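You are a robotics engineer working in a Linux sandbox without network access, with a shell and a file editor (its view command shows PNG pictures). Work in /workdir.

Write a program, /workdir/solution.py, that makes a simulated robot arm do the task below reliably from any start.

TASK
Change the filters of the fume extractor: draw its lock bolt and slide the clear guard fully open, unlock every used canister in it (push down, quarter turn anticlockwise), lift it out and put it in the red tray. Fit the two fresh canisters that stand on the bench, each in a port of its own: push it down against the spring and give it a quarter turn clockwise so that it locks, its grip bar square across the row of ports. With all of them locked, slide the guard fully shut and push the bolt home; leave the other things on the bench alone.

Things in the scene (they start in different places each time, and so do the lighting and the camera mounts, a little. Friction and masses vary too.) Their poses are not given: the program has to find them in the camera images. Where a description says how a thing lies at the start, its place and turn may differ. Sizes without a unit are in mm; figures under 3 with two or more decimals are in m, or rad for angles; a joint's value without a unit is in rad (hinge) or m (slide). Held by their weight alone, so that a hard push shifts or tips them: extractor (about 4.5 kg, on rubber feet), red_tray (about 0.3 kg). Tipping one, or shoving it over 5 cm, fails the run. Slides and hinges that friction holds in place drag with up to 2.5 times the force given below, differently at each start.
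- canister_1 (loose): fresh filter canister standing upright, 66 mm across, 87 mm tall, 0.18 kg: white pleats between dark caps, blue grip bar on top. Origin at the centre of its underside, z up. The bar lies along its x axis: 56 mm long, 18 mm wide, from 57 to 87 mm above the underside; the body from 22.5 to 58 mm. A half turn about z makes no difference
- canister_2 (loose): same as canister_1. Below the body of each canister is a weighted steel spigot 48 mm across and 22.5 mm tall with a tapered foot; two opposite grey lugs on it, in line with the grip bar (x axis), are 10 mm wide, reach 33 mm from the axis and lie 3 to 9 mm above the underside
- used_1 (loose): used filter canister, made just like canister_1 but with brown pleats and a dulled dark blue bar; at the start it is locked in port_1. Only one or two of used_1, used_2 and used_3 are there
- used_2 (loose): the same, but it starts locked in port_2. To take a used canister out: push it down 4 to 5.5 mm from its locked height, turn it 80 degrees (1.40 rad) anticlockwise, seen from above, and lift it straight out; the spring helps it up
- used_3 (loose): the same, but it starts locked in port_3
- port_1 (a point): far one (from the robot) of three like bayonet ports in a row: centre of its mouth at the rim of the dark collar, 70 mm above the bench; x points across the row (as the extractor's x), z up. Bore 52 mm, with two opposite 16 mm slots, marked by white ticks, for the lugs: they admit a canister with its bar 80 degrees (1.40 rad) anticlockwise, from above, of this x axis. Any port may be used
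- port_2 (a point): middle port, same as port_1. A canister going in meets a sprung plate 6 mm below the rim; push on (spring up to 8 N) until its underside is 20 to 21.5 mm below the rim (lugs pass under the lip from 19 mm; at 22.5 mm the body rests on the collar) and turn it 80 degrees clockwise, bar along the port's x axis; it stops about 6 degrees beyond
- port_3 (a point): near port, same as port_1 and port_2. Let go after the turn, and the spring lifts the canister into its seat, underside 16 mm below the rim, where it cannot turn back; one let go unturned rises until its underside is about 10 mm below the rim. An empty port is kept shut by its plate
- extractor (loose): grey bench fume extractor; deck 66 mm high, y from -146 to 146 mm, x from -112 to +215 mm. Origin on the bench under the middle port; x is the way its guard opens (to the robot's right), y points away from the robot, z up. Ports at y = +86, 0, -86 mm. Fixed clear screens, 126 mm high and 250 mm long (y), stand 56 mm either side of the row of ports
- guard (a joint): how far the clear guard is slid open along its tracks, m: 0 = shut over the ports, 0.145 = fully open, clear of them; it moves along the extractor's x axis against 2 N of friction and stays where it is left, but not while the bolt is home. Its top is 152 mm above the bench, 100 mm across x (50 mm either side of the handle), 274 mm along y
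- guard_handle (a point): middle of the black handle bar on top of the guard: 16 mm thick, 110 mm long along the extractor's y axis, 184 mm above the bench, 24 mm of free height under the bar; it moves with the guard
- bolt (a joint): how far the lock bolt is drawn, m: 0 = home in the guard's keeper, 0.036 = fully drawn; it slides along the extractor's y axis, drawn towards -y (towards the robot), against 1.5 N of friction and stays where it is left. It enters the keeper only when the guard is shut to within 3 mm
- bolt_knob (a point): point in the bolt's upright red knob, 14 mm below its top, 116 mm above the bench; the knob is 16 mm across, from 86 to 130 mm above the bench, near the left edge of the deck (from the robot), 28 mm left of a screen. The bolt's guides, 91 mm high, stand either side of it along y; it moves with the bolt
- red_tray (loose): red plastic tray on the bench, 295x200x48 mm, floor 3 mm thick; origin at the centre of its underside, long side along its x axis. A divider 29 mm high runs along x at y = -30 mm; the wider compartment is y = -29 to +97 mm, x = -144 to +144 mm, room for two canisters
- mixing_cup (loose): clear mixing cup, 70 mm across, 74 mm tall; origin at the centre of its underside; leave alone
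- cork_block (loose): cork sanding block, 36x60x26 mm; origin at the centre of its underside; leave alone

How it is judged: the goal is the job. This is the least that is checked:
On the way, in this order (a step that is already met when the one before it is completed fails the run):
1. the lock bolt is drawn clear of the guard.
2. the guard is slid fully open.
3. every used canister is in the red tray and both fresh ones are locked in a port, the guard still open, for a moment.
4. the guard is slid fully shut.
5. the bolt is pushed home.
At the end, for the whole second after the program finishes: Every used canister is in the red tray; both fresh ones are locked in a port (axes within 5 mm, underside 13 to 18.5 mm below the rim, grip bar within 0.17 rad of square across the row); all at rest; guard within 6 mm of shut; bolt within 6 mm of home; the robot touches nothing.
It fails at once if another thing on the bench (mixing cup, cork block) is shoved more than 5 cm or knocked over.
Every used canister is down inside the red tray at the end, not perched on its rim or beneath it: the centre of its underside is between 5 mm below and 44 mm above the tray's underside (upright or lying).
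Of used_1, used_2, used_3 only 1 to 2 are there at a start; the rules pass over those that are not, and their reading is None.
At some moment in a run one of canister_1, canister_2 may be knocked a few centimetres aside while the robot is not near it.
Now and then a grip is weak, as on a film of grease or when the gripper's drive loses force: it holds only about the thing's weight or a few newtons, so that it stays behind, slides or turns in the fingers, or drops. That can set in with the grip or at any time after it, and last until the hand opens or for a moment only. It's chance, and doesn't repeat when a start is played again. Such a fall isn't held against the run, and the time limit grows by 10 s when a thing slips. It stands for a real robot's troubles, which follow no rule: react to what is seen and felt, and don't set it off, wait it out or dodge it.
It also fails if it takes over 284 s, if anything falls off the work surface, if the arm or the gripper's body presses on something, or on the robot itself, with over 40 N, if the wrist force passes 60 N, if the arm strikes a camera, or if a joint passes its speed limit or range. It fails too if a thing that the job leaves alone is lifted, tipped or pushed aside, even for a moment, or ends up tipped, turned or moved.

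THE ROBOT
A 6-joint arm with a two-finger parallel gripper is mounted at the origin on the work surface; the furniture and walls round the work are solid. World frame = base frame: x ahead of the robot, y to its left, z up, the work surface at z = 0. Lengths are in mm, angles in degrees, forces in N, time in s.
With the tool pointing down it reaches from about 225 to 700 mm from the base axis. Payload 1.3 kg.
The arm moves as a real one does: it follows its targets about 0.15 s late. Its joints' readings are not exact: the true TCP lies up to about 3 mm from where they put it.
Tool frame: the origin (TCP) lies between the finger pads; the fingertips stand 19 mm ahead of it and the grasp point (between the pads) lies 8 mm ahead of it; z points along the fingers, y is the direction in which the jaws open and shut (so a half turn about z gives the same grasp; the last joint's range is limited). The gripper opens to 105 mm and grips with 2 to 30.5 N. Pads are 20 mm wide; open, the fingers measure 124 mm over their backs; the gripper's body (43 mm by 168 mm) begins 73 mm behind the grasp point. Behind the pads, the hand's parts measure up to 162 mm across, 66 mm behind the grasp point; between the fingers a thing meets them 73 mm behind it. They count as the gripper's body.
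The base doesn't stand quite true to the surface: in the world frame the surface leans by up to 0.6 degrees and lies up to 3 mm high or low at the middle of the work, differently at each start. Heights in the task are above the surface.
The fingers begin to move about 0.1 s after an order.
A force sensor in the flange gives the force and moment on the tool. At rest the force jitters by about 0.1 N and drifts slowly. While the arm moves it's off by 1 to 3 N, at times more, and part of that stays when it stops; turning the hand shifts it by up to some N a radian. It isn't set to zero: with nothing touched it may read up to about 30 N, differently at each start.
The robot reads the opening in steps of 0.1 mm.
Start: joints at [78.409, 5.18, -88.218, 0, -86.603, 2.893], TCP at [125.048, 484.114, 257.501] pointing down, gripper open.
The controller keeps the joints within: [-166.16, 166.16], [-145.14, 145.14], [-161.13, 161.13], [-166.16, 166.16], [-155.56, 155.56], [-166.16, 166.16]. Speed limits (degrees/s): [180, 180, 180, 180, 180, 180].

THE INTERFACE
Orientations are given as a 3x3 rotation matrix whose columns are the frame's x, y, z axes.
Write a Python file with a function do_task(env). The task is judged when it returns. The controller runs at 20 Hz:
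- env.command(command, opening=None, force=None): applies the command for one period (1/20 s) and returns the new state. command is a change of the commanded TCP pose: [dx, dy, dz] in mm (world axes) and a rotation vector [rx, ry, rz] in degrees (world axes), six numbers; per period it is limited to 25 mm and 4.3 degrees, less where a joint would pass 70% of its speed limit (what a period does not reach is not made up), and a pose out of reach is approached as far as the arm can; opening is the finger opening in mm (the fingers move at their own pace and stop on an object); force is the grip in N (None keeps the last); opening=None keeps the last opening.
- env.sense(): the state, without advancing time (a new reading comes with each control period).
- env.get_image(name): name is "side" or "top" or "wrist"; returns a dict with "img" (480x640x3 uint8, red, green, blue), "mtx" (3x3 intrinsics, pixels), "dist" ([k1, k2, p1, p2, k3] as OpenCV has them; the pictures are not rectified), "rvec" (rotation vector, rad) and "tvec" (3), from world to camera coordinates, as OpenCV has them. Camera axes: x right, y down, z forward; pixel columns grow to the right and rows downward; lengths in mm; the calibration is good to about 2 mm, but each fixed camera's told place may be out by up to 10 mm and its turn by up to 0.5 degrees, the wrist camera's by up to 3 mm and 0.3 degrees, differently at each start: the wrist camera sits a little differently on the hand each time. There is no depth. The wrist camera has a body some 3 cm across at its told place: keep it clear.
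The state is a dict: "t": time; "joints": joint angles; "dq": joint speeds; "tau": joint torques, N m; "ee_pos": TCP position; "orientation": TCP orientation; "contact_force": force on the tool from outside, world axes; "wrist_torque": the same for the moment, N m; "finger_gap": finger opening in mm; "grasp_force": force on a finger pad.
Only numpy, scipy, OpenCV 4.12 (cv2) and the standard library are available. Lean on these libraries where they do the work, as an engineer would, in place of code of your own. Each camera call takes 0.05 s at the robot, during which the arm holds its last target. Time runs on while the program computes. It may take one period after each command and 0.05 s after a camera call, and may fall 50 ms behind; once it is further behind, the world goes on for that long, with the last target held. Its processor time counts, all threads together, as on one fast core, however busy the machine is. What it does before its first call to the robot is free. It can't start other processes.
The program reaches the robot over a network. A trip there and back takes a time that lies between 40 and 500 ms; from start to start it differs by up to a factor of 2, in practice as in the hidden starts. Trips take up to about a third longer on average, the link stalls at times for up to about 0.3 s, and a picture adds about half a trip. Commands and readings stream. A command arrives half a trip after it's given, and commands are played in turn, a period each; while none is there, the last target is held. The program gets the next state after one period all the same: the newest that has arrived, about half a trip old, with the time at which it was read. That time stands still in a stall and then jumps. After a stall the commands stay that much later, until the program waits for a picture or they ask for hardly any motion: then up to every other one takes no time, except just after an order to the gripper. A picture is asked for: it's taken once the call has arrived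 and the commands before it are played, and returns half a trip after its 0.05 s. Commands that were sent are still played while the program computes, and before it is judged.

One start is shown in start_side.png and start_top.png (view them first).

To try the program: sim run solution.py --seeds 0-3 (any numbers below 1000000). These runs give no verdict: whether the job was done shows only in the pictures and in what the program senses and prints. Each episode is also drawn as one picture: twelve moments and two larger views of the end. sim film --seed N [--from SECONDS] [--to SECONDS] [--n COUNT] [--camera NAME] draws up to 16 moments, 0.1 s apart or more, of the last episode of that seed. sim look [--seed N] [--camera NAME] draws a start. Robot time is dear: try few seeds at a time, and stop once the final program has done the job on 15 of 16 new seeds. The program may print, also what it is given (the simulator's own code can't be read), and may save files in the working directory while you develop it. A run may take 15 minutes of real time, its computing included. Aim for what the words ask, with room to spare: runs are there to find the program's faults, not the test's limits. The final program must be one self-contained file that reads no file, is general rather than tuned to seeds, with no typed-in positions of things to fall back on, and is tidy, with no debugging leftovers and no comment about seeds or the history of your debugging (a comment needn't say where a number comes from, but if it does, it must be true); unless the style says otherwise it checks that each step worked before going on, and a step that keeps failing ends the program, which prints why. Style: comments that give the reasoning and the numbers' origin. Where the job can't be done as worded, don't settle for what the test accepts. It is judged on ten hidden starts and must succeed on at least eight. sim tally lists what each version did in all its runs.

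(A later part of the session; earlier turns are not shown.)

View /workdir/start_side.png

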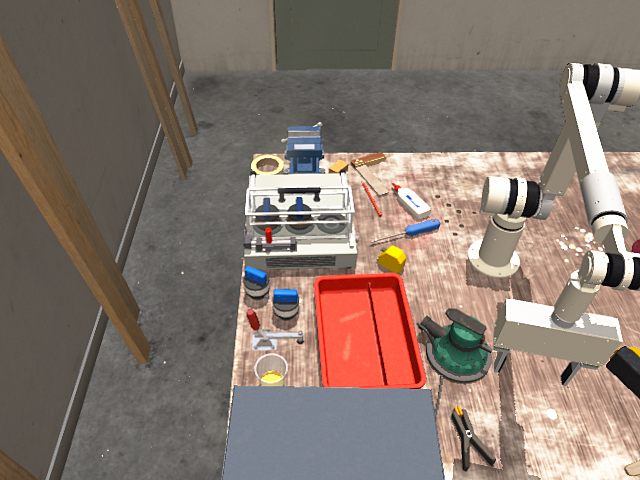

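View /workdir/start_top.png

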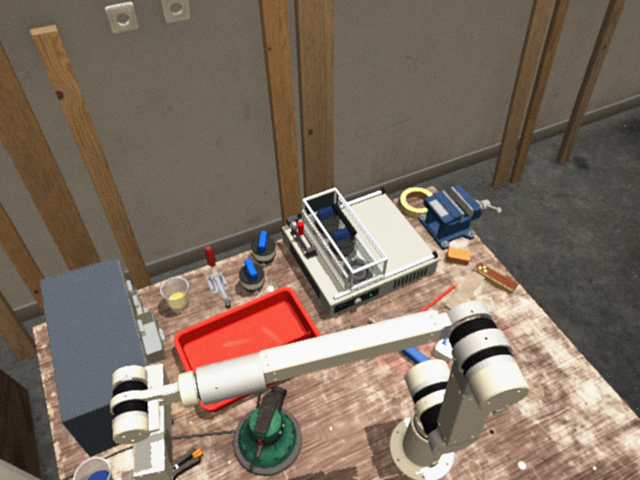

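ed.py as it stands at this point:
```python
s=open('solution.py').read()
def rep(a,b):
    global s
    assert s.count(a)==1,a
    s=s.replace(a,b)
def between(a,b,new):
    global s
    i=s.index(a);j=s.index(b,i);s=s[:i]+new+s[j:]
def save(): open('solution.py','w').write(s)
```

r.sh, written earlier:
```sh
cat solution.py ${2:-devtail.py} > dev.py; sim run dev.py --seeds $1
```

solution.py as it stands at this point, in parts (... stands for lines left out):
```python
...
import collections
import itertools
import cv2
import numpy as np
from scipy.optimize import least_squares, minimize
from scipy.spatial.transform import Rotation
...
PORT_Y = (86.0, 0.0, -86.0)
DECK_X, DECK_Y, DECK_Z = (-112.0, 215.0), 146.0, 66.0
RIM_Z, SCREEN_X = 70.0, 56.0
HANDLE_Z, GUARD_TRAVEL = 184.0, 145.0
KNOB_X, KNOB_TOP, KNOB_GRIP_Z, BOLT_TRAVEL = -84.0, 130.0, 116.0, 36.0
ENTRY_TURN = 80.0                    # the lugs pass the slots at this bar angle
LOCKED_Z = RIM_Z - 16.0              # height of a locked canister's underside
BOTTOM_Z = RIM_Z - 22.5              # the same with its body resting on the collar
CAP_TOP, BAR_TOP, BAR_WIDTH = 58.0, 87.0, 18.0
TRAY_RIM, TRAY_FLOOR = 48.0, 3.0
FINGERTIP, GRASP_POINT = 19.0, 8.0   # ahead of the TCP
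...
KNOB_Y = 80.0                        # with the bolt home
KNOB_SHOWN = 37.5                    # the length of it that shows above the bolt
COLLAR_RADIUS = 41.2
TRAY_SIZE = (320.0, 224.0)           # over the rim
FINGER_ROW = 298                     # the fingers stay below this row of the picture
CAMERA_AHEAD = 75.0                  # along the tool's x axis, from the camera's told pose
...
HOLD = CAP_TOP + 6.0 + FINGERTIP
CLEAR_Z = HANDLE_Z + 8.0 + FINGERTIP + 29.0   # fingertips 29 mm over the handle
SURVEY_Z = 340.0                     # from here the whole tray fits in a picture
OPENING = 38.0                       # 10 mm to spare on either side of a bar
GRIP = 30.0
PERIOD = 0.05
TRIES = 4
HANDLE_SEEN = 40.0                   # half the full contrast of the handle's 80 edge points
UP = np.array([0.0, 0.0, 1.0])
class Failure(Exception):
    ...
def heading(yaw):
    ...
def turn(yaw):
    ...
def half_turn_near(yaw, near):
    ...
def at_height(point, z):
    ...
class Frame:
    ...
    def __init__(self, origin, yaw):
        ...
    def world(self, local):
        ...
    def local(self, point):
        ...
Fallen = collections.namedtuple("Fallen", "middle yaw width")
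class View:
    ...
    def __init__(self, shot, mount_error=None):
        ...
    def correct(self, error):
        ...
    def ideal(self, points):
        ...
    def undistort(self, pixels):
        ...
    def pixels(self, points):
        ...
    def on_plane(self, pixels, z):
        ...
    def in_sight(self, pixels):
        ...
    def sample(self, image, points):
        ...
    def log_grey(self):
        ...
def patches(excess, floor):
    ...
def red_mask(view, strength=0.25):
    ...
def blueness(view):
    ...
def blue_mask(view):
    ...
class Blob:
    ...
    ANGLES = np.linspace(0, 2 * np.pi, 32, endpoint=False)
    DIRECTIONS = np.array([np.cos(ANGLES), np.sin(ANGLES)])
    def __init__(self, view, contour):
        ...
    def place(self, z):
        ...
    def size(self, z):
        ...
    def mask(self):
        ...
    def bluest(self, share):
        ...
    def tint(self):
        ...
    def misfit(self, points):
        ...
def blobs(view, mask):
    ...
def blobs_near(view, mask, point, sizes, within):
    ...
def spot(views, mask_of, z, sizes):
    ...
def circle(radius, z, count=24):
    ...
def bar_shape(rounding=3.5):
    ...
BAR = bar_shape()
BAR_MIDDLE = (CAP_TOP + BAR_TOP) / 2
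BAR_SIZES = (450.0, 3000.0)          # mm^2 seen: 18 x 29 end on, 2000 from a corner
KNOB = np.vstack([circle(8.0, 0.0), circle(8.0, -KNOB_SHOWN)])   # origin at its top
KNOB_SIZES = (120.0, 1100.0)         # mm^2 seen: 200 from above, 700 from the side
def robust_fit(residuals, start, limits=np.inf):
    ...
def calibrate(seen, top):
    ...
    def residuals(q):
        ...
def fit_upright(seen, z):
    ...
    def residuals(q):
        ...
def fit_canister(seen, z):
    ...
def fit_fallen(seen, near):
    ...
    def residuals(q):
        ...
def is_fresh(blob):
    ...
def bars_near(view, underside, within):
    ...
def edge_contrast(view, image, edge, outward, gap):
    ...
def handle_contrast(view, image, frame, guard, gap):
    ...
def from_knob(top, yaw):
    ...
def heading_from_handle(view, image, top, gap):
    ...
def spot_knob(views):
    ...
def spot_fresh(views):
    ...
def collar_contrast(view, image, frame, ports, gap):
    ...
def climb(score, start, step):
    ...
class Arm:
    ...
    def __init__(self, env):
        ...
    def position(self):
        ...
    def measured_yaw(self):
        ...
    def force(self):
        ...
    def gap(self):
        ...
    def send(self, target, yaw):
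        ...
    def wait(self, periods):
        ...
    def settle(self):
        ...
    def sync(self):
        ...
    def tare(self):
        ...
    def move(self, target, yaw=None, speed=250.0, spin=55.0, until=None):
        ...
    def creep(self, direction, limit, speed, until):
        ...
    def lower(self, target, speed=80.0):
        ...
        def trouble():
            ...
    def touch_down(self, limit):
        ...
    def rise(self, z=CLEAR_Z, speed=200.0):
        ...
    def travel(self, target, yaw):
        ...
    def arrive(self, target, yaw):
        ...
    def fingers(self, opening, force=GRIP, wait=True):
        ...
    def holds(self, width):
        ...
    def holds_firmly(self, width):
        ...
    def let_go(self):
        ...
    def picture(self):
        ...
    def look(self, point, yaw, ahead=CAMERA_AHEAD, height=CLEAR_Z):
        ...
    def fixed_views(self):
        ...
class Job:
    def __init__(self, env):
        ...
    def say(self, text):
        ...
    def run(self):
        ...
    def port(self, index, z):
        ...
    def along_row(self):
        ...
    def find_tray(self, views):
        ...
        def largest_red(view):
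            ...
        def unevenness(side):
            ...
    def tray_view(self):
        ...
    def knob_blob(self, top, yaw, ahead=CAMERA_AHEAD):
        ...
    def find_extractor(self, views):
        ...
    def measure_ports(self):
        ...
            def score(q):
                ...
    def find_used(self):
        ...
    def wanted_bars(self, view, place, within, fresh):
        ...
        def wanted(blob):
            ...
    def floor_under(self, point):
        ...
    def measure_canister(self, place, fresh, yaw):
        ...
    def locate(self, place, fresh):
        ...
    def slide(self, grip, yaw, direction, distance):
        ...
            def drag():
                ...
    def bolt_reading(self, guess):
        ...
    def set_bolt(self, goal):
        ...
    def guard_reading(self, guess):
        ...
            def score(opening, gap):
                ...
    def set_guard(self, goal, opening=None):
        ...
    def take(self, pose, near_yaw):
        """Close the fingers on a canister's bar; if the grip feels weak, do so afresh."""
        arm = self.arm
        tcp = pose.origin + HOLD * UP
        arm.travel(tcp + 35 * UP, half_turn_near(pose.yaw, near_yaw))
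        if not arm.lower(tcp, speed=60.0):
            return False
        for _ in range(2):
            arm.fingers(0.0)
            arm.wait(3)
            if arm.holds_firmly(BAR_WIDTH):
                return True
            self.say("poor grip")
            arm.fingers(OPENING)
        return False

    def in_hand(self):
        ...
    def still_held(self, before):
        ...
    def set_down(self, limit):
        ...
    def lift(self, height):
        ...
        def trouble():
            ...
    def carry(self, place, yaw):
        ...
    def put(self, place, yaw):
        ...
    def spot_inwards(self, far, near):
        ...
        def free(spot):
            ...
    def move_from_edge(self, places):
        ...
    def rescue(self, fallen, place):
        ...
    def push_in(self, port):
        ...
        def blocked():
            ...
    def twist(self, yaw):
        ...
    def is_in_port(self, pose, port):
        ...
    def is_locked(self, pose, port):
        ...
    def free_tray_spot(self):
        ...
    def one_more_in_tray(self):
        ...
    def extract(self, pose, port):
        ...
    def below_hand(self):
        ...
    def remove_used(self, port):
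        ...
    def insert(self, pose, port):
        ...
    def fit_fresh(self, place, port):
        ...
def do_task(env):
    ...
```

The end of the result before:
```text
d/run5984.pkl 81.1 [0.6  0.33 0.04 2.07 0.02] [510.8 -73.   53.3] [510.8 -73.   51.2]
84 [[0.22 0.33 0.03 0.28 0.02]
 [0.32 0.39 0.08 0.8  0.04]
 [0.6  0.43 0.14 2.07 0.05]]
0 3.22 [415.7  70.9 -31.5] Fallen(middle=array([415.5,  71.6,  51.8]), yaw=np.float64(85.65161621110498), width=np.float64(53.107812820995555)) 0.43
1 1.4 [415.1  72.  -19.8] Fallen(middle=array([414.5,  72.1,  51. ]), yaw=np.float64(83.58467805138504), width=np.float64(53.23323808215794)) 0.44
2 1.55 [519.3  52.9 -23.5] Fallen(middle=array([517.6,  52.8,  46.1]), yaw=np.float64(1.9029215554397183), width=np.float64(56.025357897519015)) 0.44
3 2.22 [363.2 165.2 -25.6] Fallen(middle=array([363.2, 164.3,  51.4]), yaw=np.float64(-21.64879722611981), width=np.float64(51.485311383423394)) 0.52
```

```bash
cd /workdir; time sim run solution.py --seeds 15,102,104,106 > d/f2.txt; grep -v -e 'tray at' -e printed d/f2.txt
```

```text
seed 15: ran (175.05 s, 0.37 s of it while the program computed)
  peaks (forces smoothed over 0.04 s; joint_speed as a share of its limit): {'wrist_N': 18.23, 'joint_speed': 0.57}
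      13.1 s  extractor at [516. -82.], heading -94.0
      23.4 s  moving a fresh canister 31 mm inwards
      32.8 s  the canister is not where it was: searching
      41.7 s  moving a fresh canister 68 mm inwards
      59.6 s  bolt drawn 36.0 mm
      69.4 s  guard open 146.2 mm
      72.0 s  used canisters in ports [2]
      95.7 s  the canister from port 2 is in the tray
     126.1 s  a fresh canister is locked in port 3
     134.0 s  poor grip
     154.3 s  a fresh canister is locked in port 2
     164.5 s  guard open 1.0 mm
     173.6 s  bolt drawn -0.8 mm
     173.6 s  done
seed 102: ran (150.96 s)
  peaks (forces smoothed over 0.04 s; joint_speed as a share of its limit): {'wrist_N': 18.93, 'joint_speed': 0.56}
      12.9 s  extractor at [524. -81.], heading -91.6
      17.6 s  the canister is not where it was: searching
      30.8 s  bolt drawn 36.0 mm
      40.5 s  guard open 146.1 mm
      43.0 s  used canisters in ports [2]
      66.9 s  the canister from port 2 is in the tray
      95.5 s  a fresh canister is locked in port 3
      97.9 s  the canister is not where it was: searching
     130.2 s  a fresh canister is locked in port 2
     140.4 s  guard open 0.3 mm
     149.5 s  bolt drawn -0.4 mm
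     149.5 s  done
seed 104: ran (193.39 s)
  peaks (forces smoothed over 0.04 s; joint_speed as a share of its limit): {'wrist_N': 17.72, 'joint_speed': 0.55}
      13.0 s  extractor at [507. -51.], heading -93.3
      22.9 s  moving a fresh canister 37 mm inwards
      28.8 s  the canister is not where it was: searching
      36.3 s  moving a fresh canister 44 mm inwards
      52.4 s  bolt drawn 35.9 mm
      62.6 s  guard open 146.2 mm
      65.2 s  used canisters in ports [1, 2]
      71.0 s  poor grip
      91.4 s  the canister from port 1 is in the tray
     117.5 s  the canister from port 2 is in the tray
     127.8 s  poor grip
     147.0 s  a fresh canister is locked in port 3
     172.6 s  a fresh canister is locked in port 2
     183.1 s  guard open 0.5 mm
     191.9 s  bolt drawn -0.9 mm
     191.9 s  done
seed 106: ran (156.01 s)
  peaks (forces smoothed over 0.04 s; joint_speed as a share of its limit): {'wrist_N': 18.1, 'joint_speed': 0.58}
      13.2 s  extractor at [518. -96.], heading -90.0
      23.7 s  moving a fresh canister 40 mm inwards
      40.1 s  bolt drawn 36.0 mm
      49.6 s  guard open 145.9 mm
      52.2 s  used canisters in ports [1]
      75.5 s  the canister from port 1 is in the tray
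     105.9 s  a fresh canister is locked in port 3
     108.2 s  the canister is not where it was: searching
     135.5 s  a fresh canister is locked in port 2
     145.7 s  guard open 0.7 mm
     154.6 s  bolt drawn 0.4 mm
     154.6 s  done
seed 15 drawn, picture: /workdir/pics/film_63_15.png
seed 102 drawn, picture: /workdir/pics/film_63_102.png
seed 104 drawn, picture: /workdir/pics/film_63_104.png
seed 106 drawn, picture: /workdir/pics/film_63_106.png
4 run

real	2m0.822s
user	0m0.032s
sys	0m0.004s
```

```bash
cd /workdir; python3 - <<'E'
from ed import *
rep('''        if not arm.lower(tcp, speed=60.0):
''','''        # A last look, in case it was knocked aside since it was measured.
        view = arm.picture()
        bar_top = pose.world([[x, 0.0, BAR_TOP] for x in np.linspace(-20, 20, 9)])
        blue, _ = view.sample(blue_mask(view).astype(np.float32), bar_top)
        if blue.mean() < 0.75:
            self.say("the canister has moved")
            return False
        if not arm.lower(tcp, speed=60.0):
''')
save()
E
awk 'length>100' solution.py; python3 -m pyflakes solution.py 2>&1 | head -3; time sim run solution.py --seeds 200-207 > d/f3.txt; grep -v -e 'tray at' -e 'extractor at' -e printed d/f3.txt
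```

```text
seed 200: ran (157.08 s)
  peaks (forces smoothed over 0.04 s; joint_speed as a share of its limit): {'wrist_N': 18.75, 'joint_speed': 0.59}
      23.8 s  moving a fresh canister 81 mm inwards
      41.5 s  bolt drawn 36.0 mm
      51.4 s  guard open 145.5 mm
      54.0 s  used canisters in ports [1]
      78.6 s  the canister from port 1 is in the tray
     109.3 s  a fresh canister is locked in port 3
     136.2 s  a fresh canister is locked in port 2
     146.6 s  guard open 0.1 mm
     155.6 s  bolt drawn -0.2 mm
     155.6 s  done
seed 201: ran (170.12 s)
  peaks (forces smoothed over 0.04 s; joint_speed as a share of its limit): {'wrist_N': 16.78, 'joint_speed': 0.57}
      23.4 s  moving a fresh canister 80 mm inwards
      35.5 s  moving a fresh canister 35 mm inwards
      51.9 s  bolt drawn 35.9 mm
      61.9 s  guard open 146.0 mm
      64.8 s  used canisters in ports [1]
      90.7 s  the canister from port 1 is in the tray
     122.0 s  a fresh canister is locked in port 3
     129.7 s  poor grip
     149.5 s  a fresh canister is locked in port 2
     159.7 s  guard open 0.7 mm
     168.6 s  bolt drawn -0.1 mm
     168.6 s  done
seed 202: ran (140.82 s)
  peaks (forces smoothed over 0.04 s; joint_speed as a share of its limit): {'wrist_N': 16.31, 'joint_speed': 0.57}
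      27.9 s  bolt drawn 35.9 mm
      37.5 s  guard open 146.0 mm
      40.1 s  used canisters in ports [1]
      65.1 s  the canister from port 1 is in the tray
      94.7 s  a fresh canister is locked in port 3
     119.9 s  a fresh canister is locked in port 2
     130.2 s  guard open 0.5 mm
     139.4 s  bolt drawn -0.9 mm
     139.4 s  done
seed 203: ran (142.1 s)
  peaks (forces smoothed over 0.04 s; joint_speed as a share of its limit): {'wrist_N': 18.12, 'joint_speed': 0.57}
      27.7 s  bolt drawn 36.0 mm
      37.3 s  guard open 145.5 mm
      39.8 s  used canisters in ports [2]
      63.7 s  the canister from port 2 is in the tray
      93.4 s  a fresh canister is locked in port 3
     121.0 s  a fresh canister is locked in port 2
     131.6 s  guard open -0.4 mm
     140.6 s  bolt drawn 0.3 mm
     140.6 s  done
seed 204: ran (193.87 s)
  peaks (forces smoothed over 0.04 s; joint_speed as a share of its limit): {'wrist_N': 18.66, 'joint_speed': 0.59}
      23.7 s  moving a fresh canister 39 mm inwards
      36.9 s  moving a fresh canister 35 mm inwards
      53.2 s  bolt drawn 36.0 mm
      63.2 s  guard open 145.9 mm
      65.8 s  used canisters in ports [1, 2]
      90.0 s  the canister from port 1 is in the tray
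     115.7 s  the canister from port 2 is in the tray
     146.5 s  a fresh canister is locked in port 3
     172.7 s  a fresh canister is locked in port 2
     183.1 s  guard open 0.4 mm
     192.3 s  bolt drawn -0.3 mm
     192.3 s  done
seed 205: ran (141.11 s)
  peaks (forces smoothed over 0.04 s; joint_speed as a share of its limit): {'wrist_N': 17.67, 'joint_speed': 0.57}
      27.4 s  bolt drawn 36.0 mm
      37.0 s  guard open 145.9 mm
      39.5 s  used canisters in ports [1]
      63.5 s  the canister from port 1 is in the tray
      93.8 s  a fresh canister is locked in port 3
     120.4 s  a fresh canister is locked in port 2
     130.8 s  guard open 0.1 mm
     139.7 s  bolt drawn -0.0 mm
     139.7 s  done
seed 206: ran (159.21 s)
  peaks (forces smoothed over 0.04 s; joint_speed as a share of its limit): {'wrist_N': 17.28, 'joint_speed': 0.56}
      22.9 s  moving a fresh canister 76 mm inwards
      39.9 s  bolt drawn 36.0 mm
      49.6 s  guard open 145.6 mm
      52.1 s  used canisters in ports [2]
      77.2 s  the canister from port 2 is in the tray
     108.0 s  a fresh canister is locked in port 3
     110.3 s  the canister is not where it was: searching
     138.2 s  a fresh canister is locked in port 2
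     148.6 s  guard open 0.4 mm
     157.7 s  bolt drawn -0.1 mm
     157.7 s  done
seed 207: ran (138.36 s)
  peaks (forces smoothed over 0.04 s; joint_speed as a share of its limit): {'wrist_N': 19.14, 'joint_speed': 0.56}
      27.9 s  bolt drawn 35.9 mm
      37.6 s  guard open 145.7 mm
      40.2 s  used canisters in ports [3]
      64.3 s  the canister from port 3 is in the tray
      92.8 s  a fresh canister is locked in port 3
     118.0 s  a fresh canister is locked in port 2
     128.1 s  guard open 0.4 mm
     136.9 s  bolt drawn -1.1 mm
     136.9 s  done
seed 200 drawn, picture: /workdir/pics/film_71_200.png
seed 201 drawn, picture: /workdir/pics/film_71_201.png
seed 202 drawn, picture: /workdir/pics/film_71_202.png
seed 203 drawn, picture: /workdir/pics/film_71_203.png
seed 204 drawn, picture: /workdir/pics/film_71_204.png
seed 205 drawn, picture: /workdir/pics/film_71_205.png
seed 206 drawn, picture: /workdir/pics/film_71_206.png
seed 207 drawn, picture: /workdir/pics/film_71_207.png
8 run

real	3m28.567s
user	0m0.012s
sys	0m0.012s
```

```bash
cd /workdir; sim run solution.py --seeds 208-215 > d/f4.txt; grep -v -e 'tray at' -e 'extractor at' -e printed d/f4.txt; cat > sheet.py <<'E'
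import cv2,numpy as np,sys
T=[]
for l in open(sys.argv[1]):
    if 'drawn, picture' in l:
        a=cv2.imread(l.split()[-1]);e=cv2.resize(a[675+130:675+400,700:1090],None,fx=1.15,fy=1.15,interpolation=cv2.INTER_CUBIC);w=cv2.resize(a[675:675+200,130:600],(e.shape[1],190))
        t=np.vstack([e,w]);t=np.clip(t*1.35,0,255).astype('uint8');cv2.putText(t,l.split()[1],(5,20),0,.7,(0,255,255),2);T.append(t)
cv2.imwrite(sys.argv[2],np.vstack([np.hstack(T[:4]),np.hstack(T[4:])]))
E
python3 sheet.py d/f3.txt d/v.png; python3 sheet.py d/f4.txt d/v2.png
```

View /workdir/d/v.png

View /workdir/d/v2.png

```text
seed 208: ran (178.36 s)
  peaks (forces smoothed over 0.04 s; joint_speed as a share of its limit): {'wrist_N': 16.9, 'joint_speed': 0.57}
      23.4 s  moving a fresh canister 34 mm inwards
      40.6 s  bolt drawn 36.0 mm
      50.3 s  guard open 146.3 mm
      52.8 s  used canisters in ports [1, 2]
      77.4 s  the canister from port 1 is in the tray
     102.3 s  the canister from port 2 is in the tray
     131.3 s  a fresh canister is locked in port 3
     157.3 s  a fresh canister is locked in port 2
     167.7 s  guard open 0.3 mm
     176.8 s  bolt drawn -0.2 mm
     176.8 s  done
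seed 209: ran (205.27 s)
  peaks (forces smoothed over 0.04 s; joint_speed as a share of its limit): {'wrist_N': 19.54, 'joint_speed': 0.57}
      23.3 s  moving a fresh canister 83 mm inwards
      36.8 s  moving a fresh canister 25 mm inwards
      52.7 s  bolt drawn 36.0 mm
      62.8 s  guard open 145.8 mm
      65.3 s  used canisters in ports [1, 3]
      89.6 s  the canister from port 1 is in the tray
     104.1 s  the grip gave way in the port
     129.5 s  the canister from port 3 is in the tray
     157.7 s  a fresh canister is locked in port 3
     184.3 s  a fresh canister is locked in port 2
     194.9 s  guard open -0.4 mm
     203.8 s  bolt drawn -0.5 mm
     203.8 s  done
seed 210: ran (188.58 s)
  peaks (forces smoothed over 0.04 s; joint_speed as a share of its limit): {'wrist_N': 18.65, 'joint_speed': 0.57}
      24.6 s  moving a fresh canister 35 mm inwards
      41.7 s  bolt drawn 36.1 mm
      51.9 s  guard open 145.6 mm
      54.6 s  used canisters in ports [2, 3]
      81.1 s  the canister from port 2 is in the tray
     107.6 s  the canister from port 3 is in the tray
     139.5 s  a fresh canister is locked in port 3
     166.9 s  a fresh canister is locked in port 2
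     177.8 s  guard open -0.5 mm
     187.0 s  bolt drawn -0.2 mm
     187.0 s  done
seed 211: ran (183.88 s)
  peaks (forces smoothed over 0.04 s; joint_speed as a share of its limit): {'wrist_N': 19.76, 'joint_speed': 0.59}
      24.2 s  moving a fresh canister 41 mm inwards
      41.3 s  bolt drawn 35.9 mm
      51.3 s  guard open 146.3 mm
      53.9 s  used canisters in ports [1, 3]
      78.7 s  the canister from port 1 is in the tray
     104.4 s  the canister from port 3 is in the tray
     135.6 s  a fresh canister is locked in port 3
     162.9 s  a fresh canister is locked in port 2
     173.2 s  guard open 0.8 mm
     182.4 s  bolt drawn -0.3 mm
     182.4 s  done
seed 212: ran (178.54 s)
  peaks (forces smoothed over 0.04 s; joint_speed as a share of its limit): {'wrist_N': 18.26, 'joint_speed': 0.59}
      23.1 s  moving a fresh canister 36 mm inwards
      40.0 s  bolt drawn 36.0 mm
      49.8 s  guard open 145.3 mm
      52.3 s  used canisters in ports [1, 2]
      76.8 s  the canister from port 1 is in the tray
     101.8 s  the canister from port 2 is in the tray
     130.9 s  a fresh canister is locked in port 3
     157.8 s  a fresh canister is locked in port 2
     168.2 s  guard open -0.2 mm
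     177.1 s  bolt drawn -0.2 mm
     177.1 s  done
seed 213: ran (157.63 s)
  peaks (forces smoothed over 0.04 s; joint_speed as a share of its limit): {'wrist_N': 17.1, 'joint_speed': 0.57}
      24.4 s  moving a fresh canister 80 mm inwards
      41.8 s  bolt drawn 36.0 mm
      51.5 s  guard open 145.8 mm
      54.0 s  used canisters in ports [2]
      79.1 s  the canister from port 2 is in the tray
     109.6 s  a fresh canister is locked in port 3
     136.8 s  a fresh canister is locked in port 2
     147.2 s  guard open 0.3 mm
     156.1 s  bolt drawn -0.3 mm
     156.1 s  done
seed 214: ran (175.31 s, 0.41 s of it while the program computed)
  peaks (forces smoothed over 0.04 s; joint_speed as a share of its limit): {'wrist_N': 19.37, 'joint_speed': 0.57}
      21.1 s  the canister is not where it was: searching
      34.9 s  bolt drawn 36.0 mm
      45.0 s  guard open 146.1 mm
      47.8 s  used canisters in ports [1, 3]
      72.3 s  the canister from port 1 is in the tray
      97.5 s  the canister from port 3 is in the tray
     127.6 s  a fresh canister is locked in port 3
     154.4 s  a fresh canister is locked in port 2
     164.7 s  guard open 0.8 mm
     173.8 s  bolt drawn 0.0 mm
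     173.8 s  done
seed 215: ran (154.12 s)
  peaks (forces smoothed over 0.04 s; joint_speed as a share of its limit): {'wrist_N': 18.38, 'joint_speed': 0.57}
      22.5 s  moving a fresh canister 26 mm inwards
      38.8 s  bolt drawn 36.0 mm
      48.9 s  guard open 145.7 mm
      51.5 s  used canisters in ports [3]
      75.6 s  the canister from port 3 is in the tray
     105.0 s  a fresh canister is locked in port 3
     107.3 s  the canister is not where it was: searching
     132.9 s  a fresh canister is locked in port 2
     143.6 s  guard open -0.2 mm
     152.7 s  bolt drawn -1.3 mm
     152.7 s  done
seed 208 drawn, picture: /workdir/pics/film_79_208.png
seed 209 drawn, picture: /workdir/pics/film_79_209.png
seed 210 drawn, picture: /workdir/pics/film_79_210.png
seed 211 drawn, picture: /workdir/pics/film_79_211.png
seed 212 drawn, picture: /workdir/pics/film_79_212.png
seed 213 drawn, picture: /workdir/pics/film_79_213.png
seed 214 drawn, picture: /workdir/pics/film_79_214.png
seed 215 drawn, picture: /workdir/pics/film_79_215.png
8 run
```

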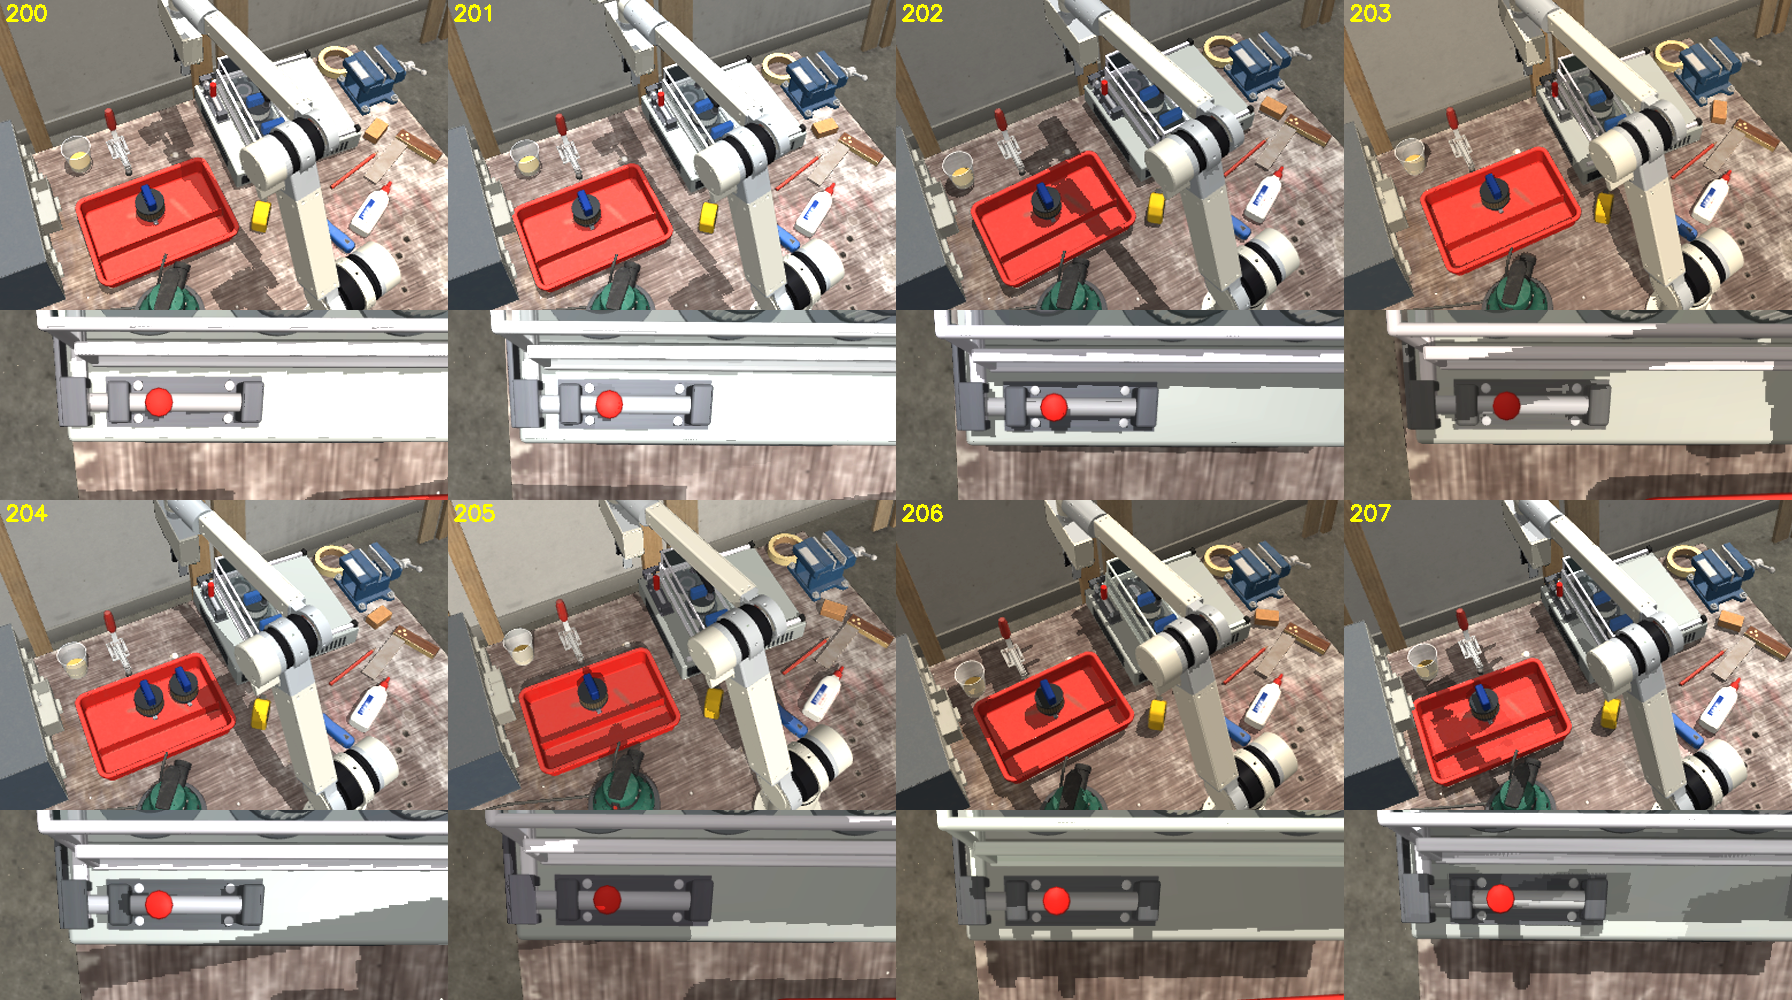

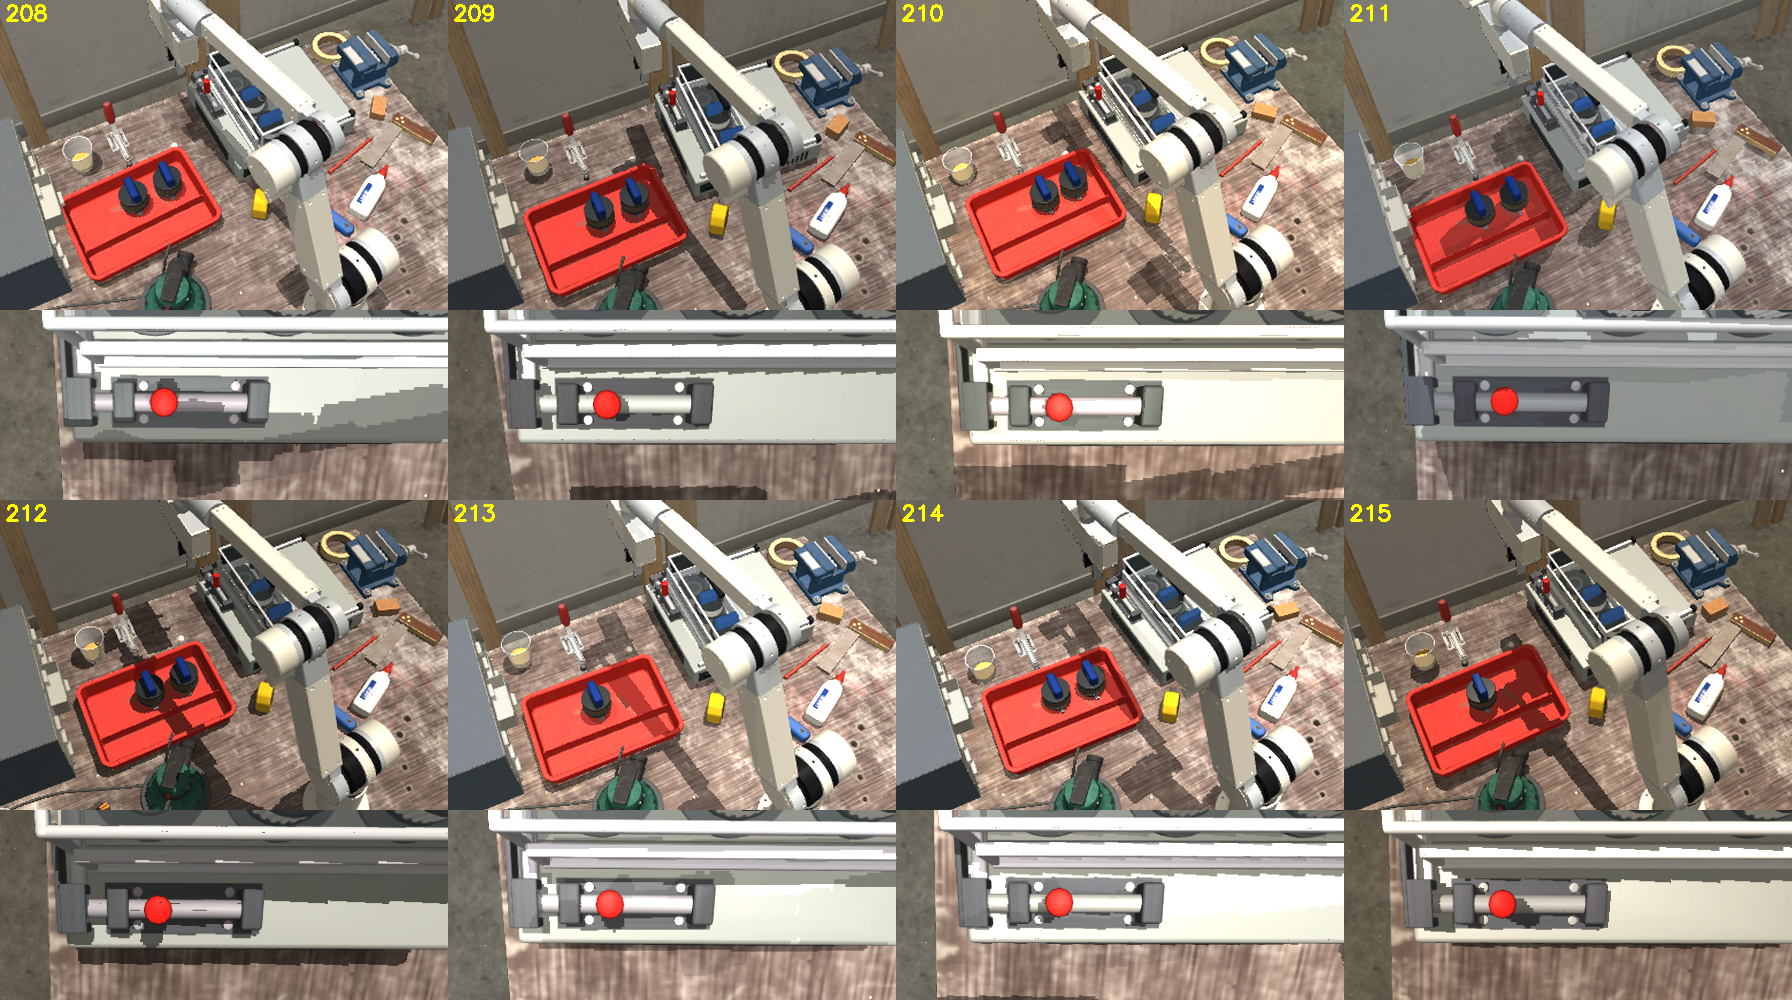

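```bash
cd /workdir; grep -n -i -e "print(" -e seed -e "open(" -e pickle solution.py; grep -n "^import\|^from" solution.py; sim tally | tail -25; rm -rf d __pycache__ t?.py u.py v1.py v3.py ed.py lg.py scan.py sheet.py probe.py dev.py *tail.py r.sh; ls
```

```text
624:        print(f"{self.arm.state['t']:6.1f} s  {text}")
8:import collections
9:import itertools
11:import cv2
12:import numpy as np
13:from scipy.optimize import least_squares, minimize
14:from scipy.spatial.transform import Rotation
versions 1-5: 16 runs
version 6, dev.py: 1 runs, on seeds 0; peak wrist force 19 N, highest fall 0 mm, largest shift of a thing to be left alone 0 mm
version 7, dev.py: 6 runs, on seeds 1-6; peak wrist force 22 N, highest fall 0 mm, largest shift of a thing to be left alone 0 mm
version 8, dev.py: 4 runs, on seeds 0-3; peak wrist force 21 N, highest fall 671 mm, largest shift of a thing to be left alone 0 mm
version 9, dev.py: 4 runs, on seeds 1,3,5-6; peak wrist force 18 N, highest fall 0 mm, largest shift of a thing to be left alone 0 mm
version 10, dev.py: 8 runs, on seeds 1,7-13; peak wrist force 22 N, highest fall 0 mm, largest shift of a thing to be left alone 0 mm
version 11, dev.py: 4 runs, on seeds 9,14-16; peak wrist force 20 N, highest fall 778 mm, largest shift of a thing to be left alone 0 mm
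version 12, dev.py: 3 runs, on seeds 14-16; peak wrist force 60 N, highest fall 778 mm, largest shift of a thing to be left alone 0 mm
version 13, dev.py: 4 runs, on seeds 16-19; peak wrist force 60 N, highest fall 116 mm, largest shift of a thing to be left alone 0 mm
version 14, solution.py: 8 runs, on seeds 100-107; peak wrist force 20 N, highest fall 832 mm, largest shift of a thing to be left alone 0 mm
version 15, dev.py: 1 runs, on seeds 104; peak wrist force 17 N, highest fall 0 mm, largest shift of a thing to be left alone 0 mm
version 16, solution.py: 4 runs, on seeds 15,102,104,106; peak wrist force 19 N, highest fall 0 mm, largest shift of a thing to be left alone 0 mm
version 17, solution.py as it stands: 16 runs, on seeds 200-215; peak wrist force 20 N, highest fall 0 mm, largest shift of a thing to be left alone 0 mm
pics
solution.py
start_side.png
start_top.png
```

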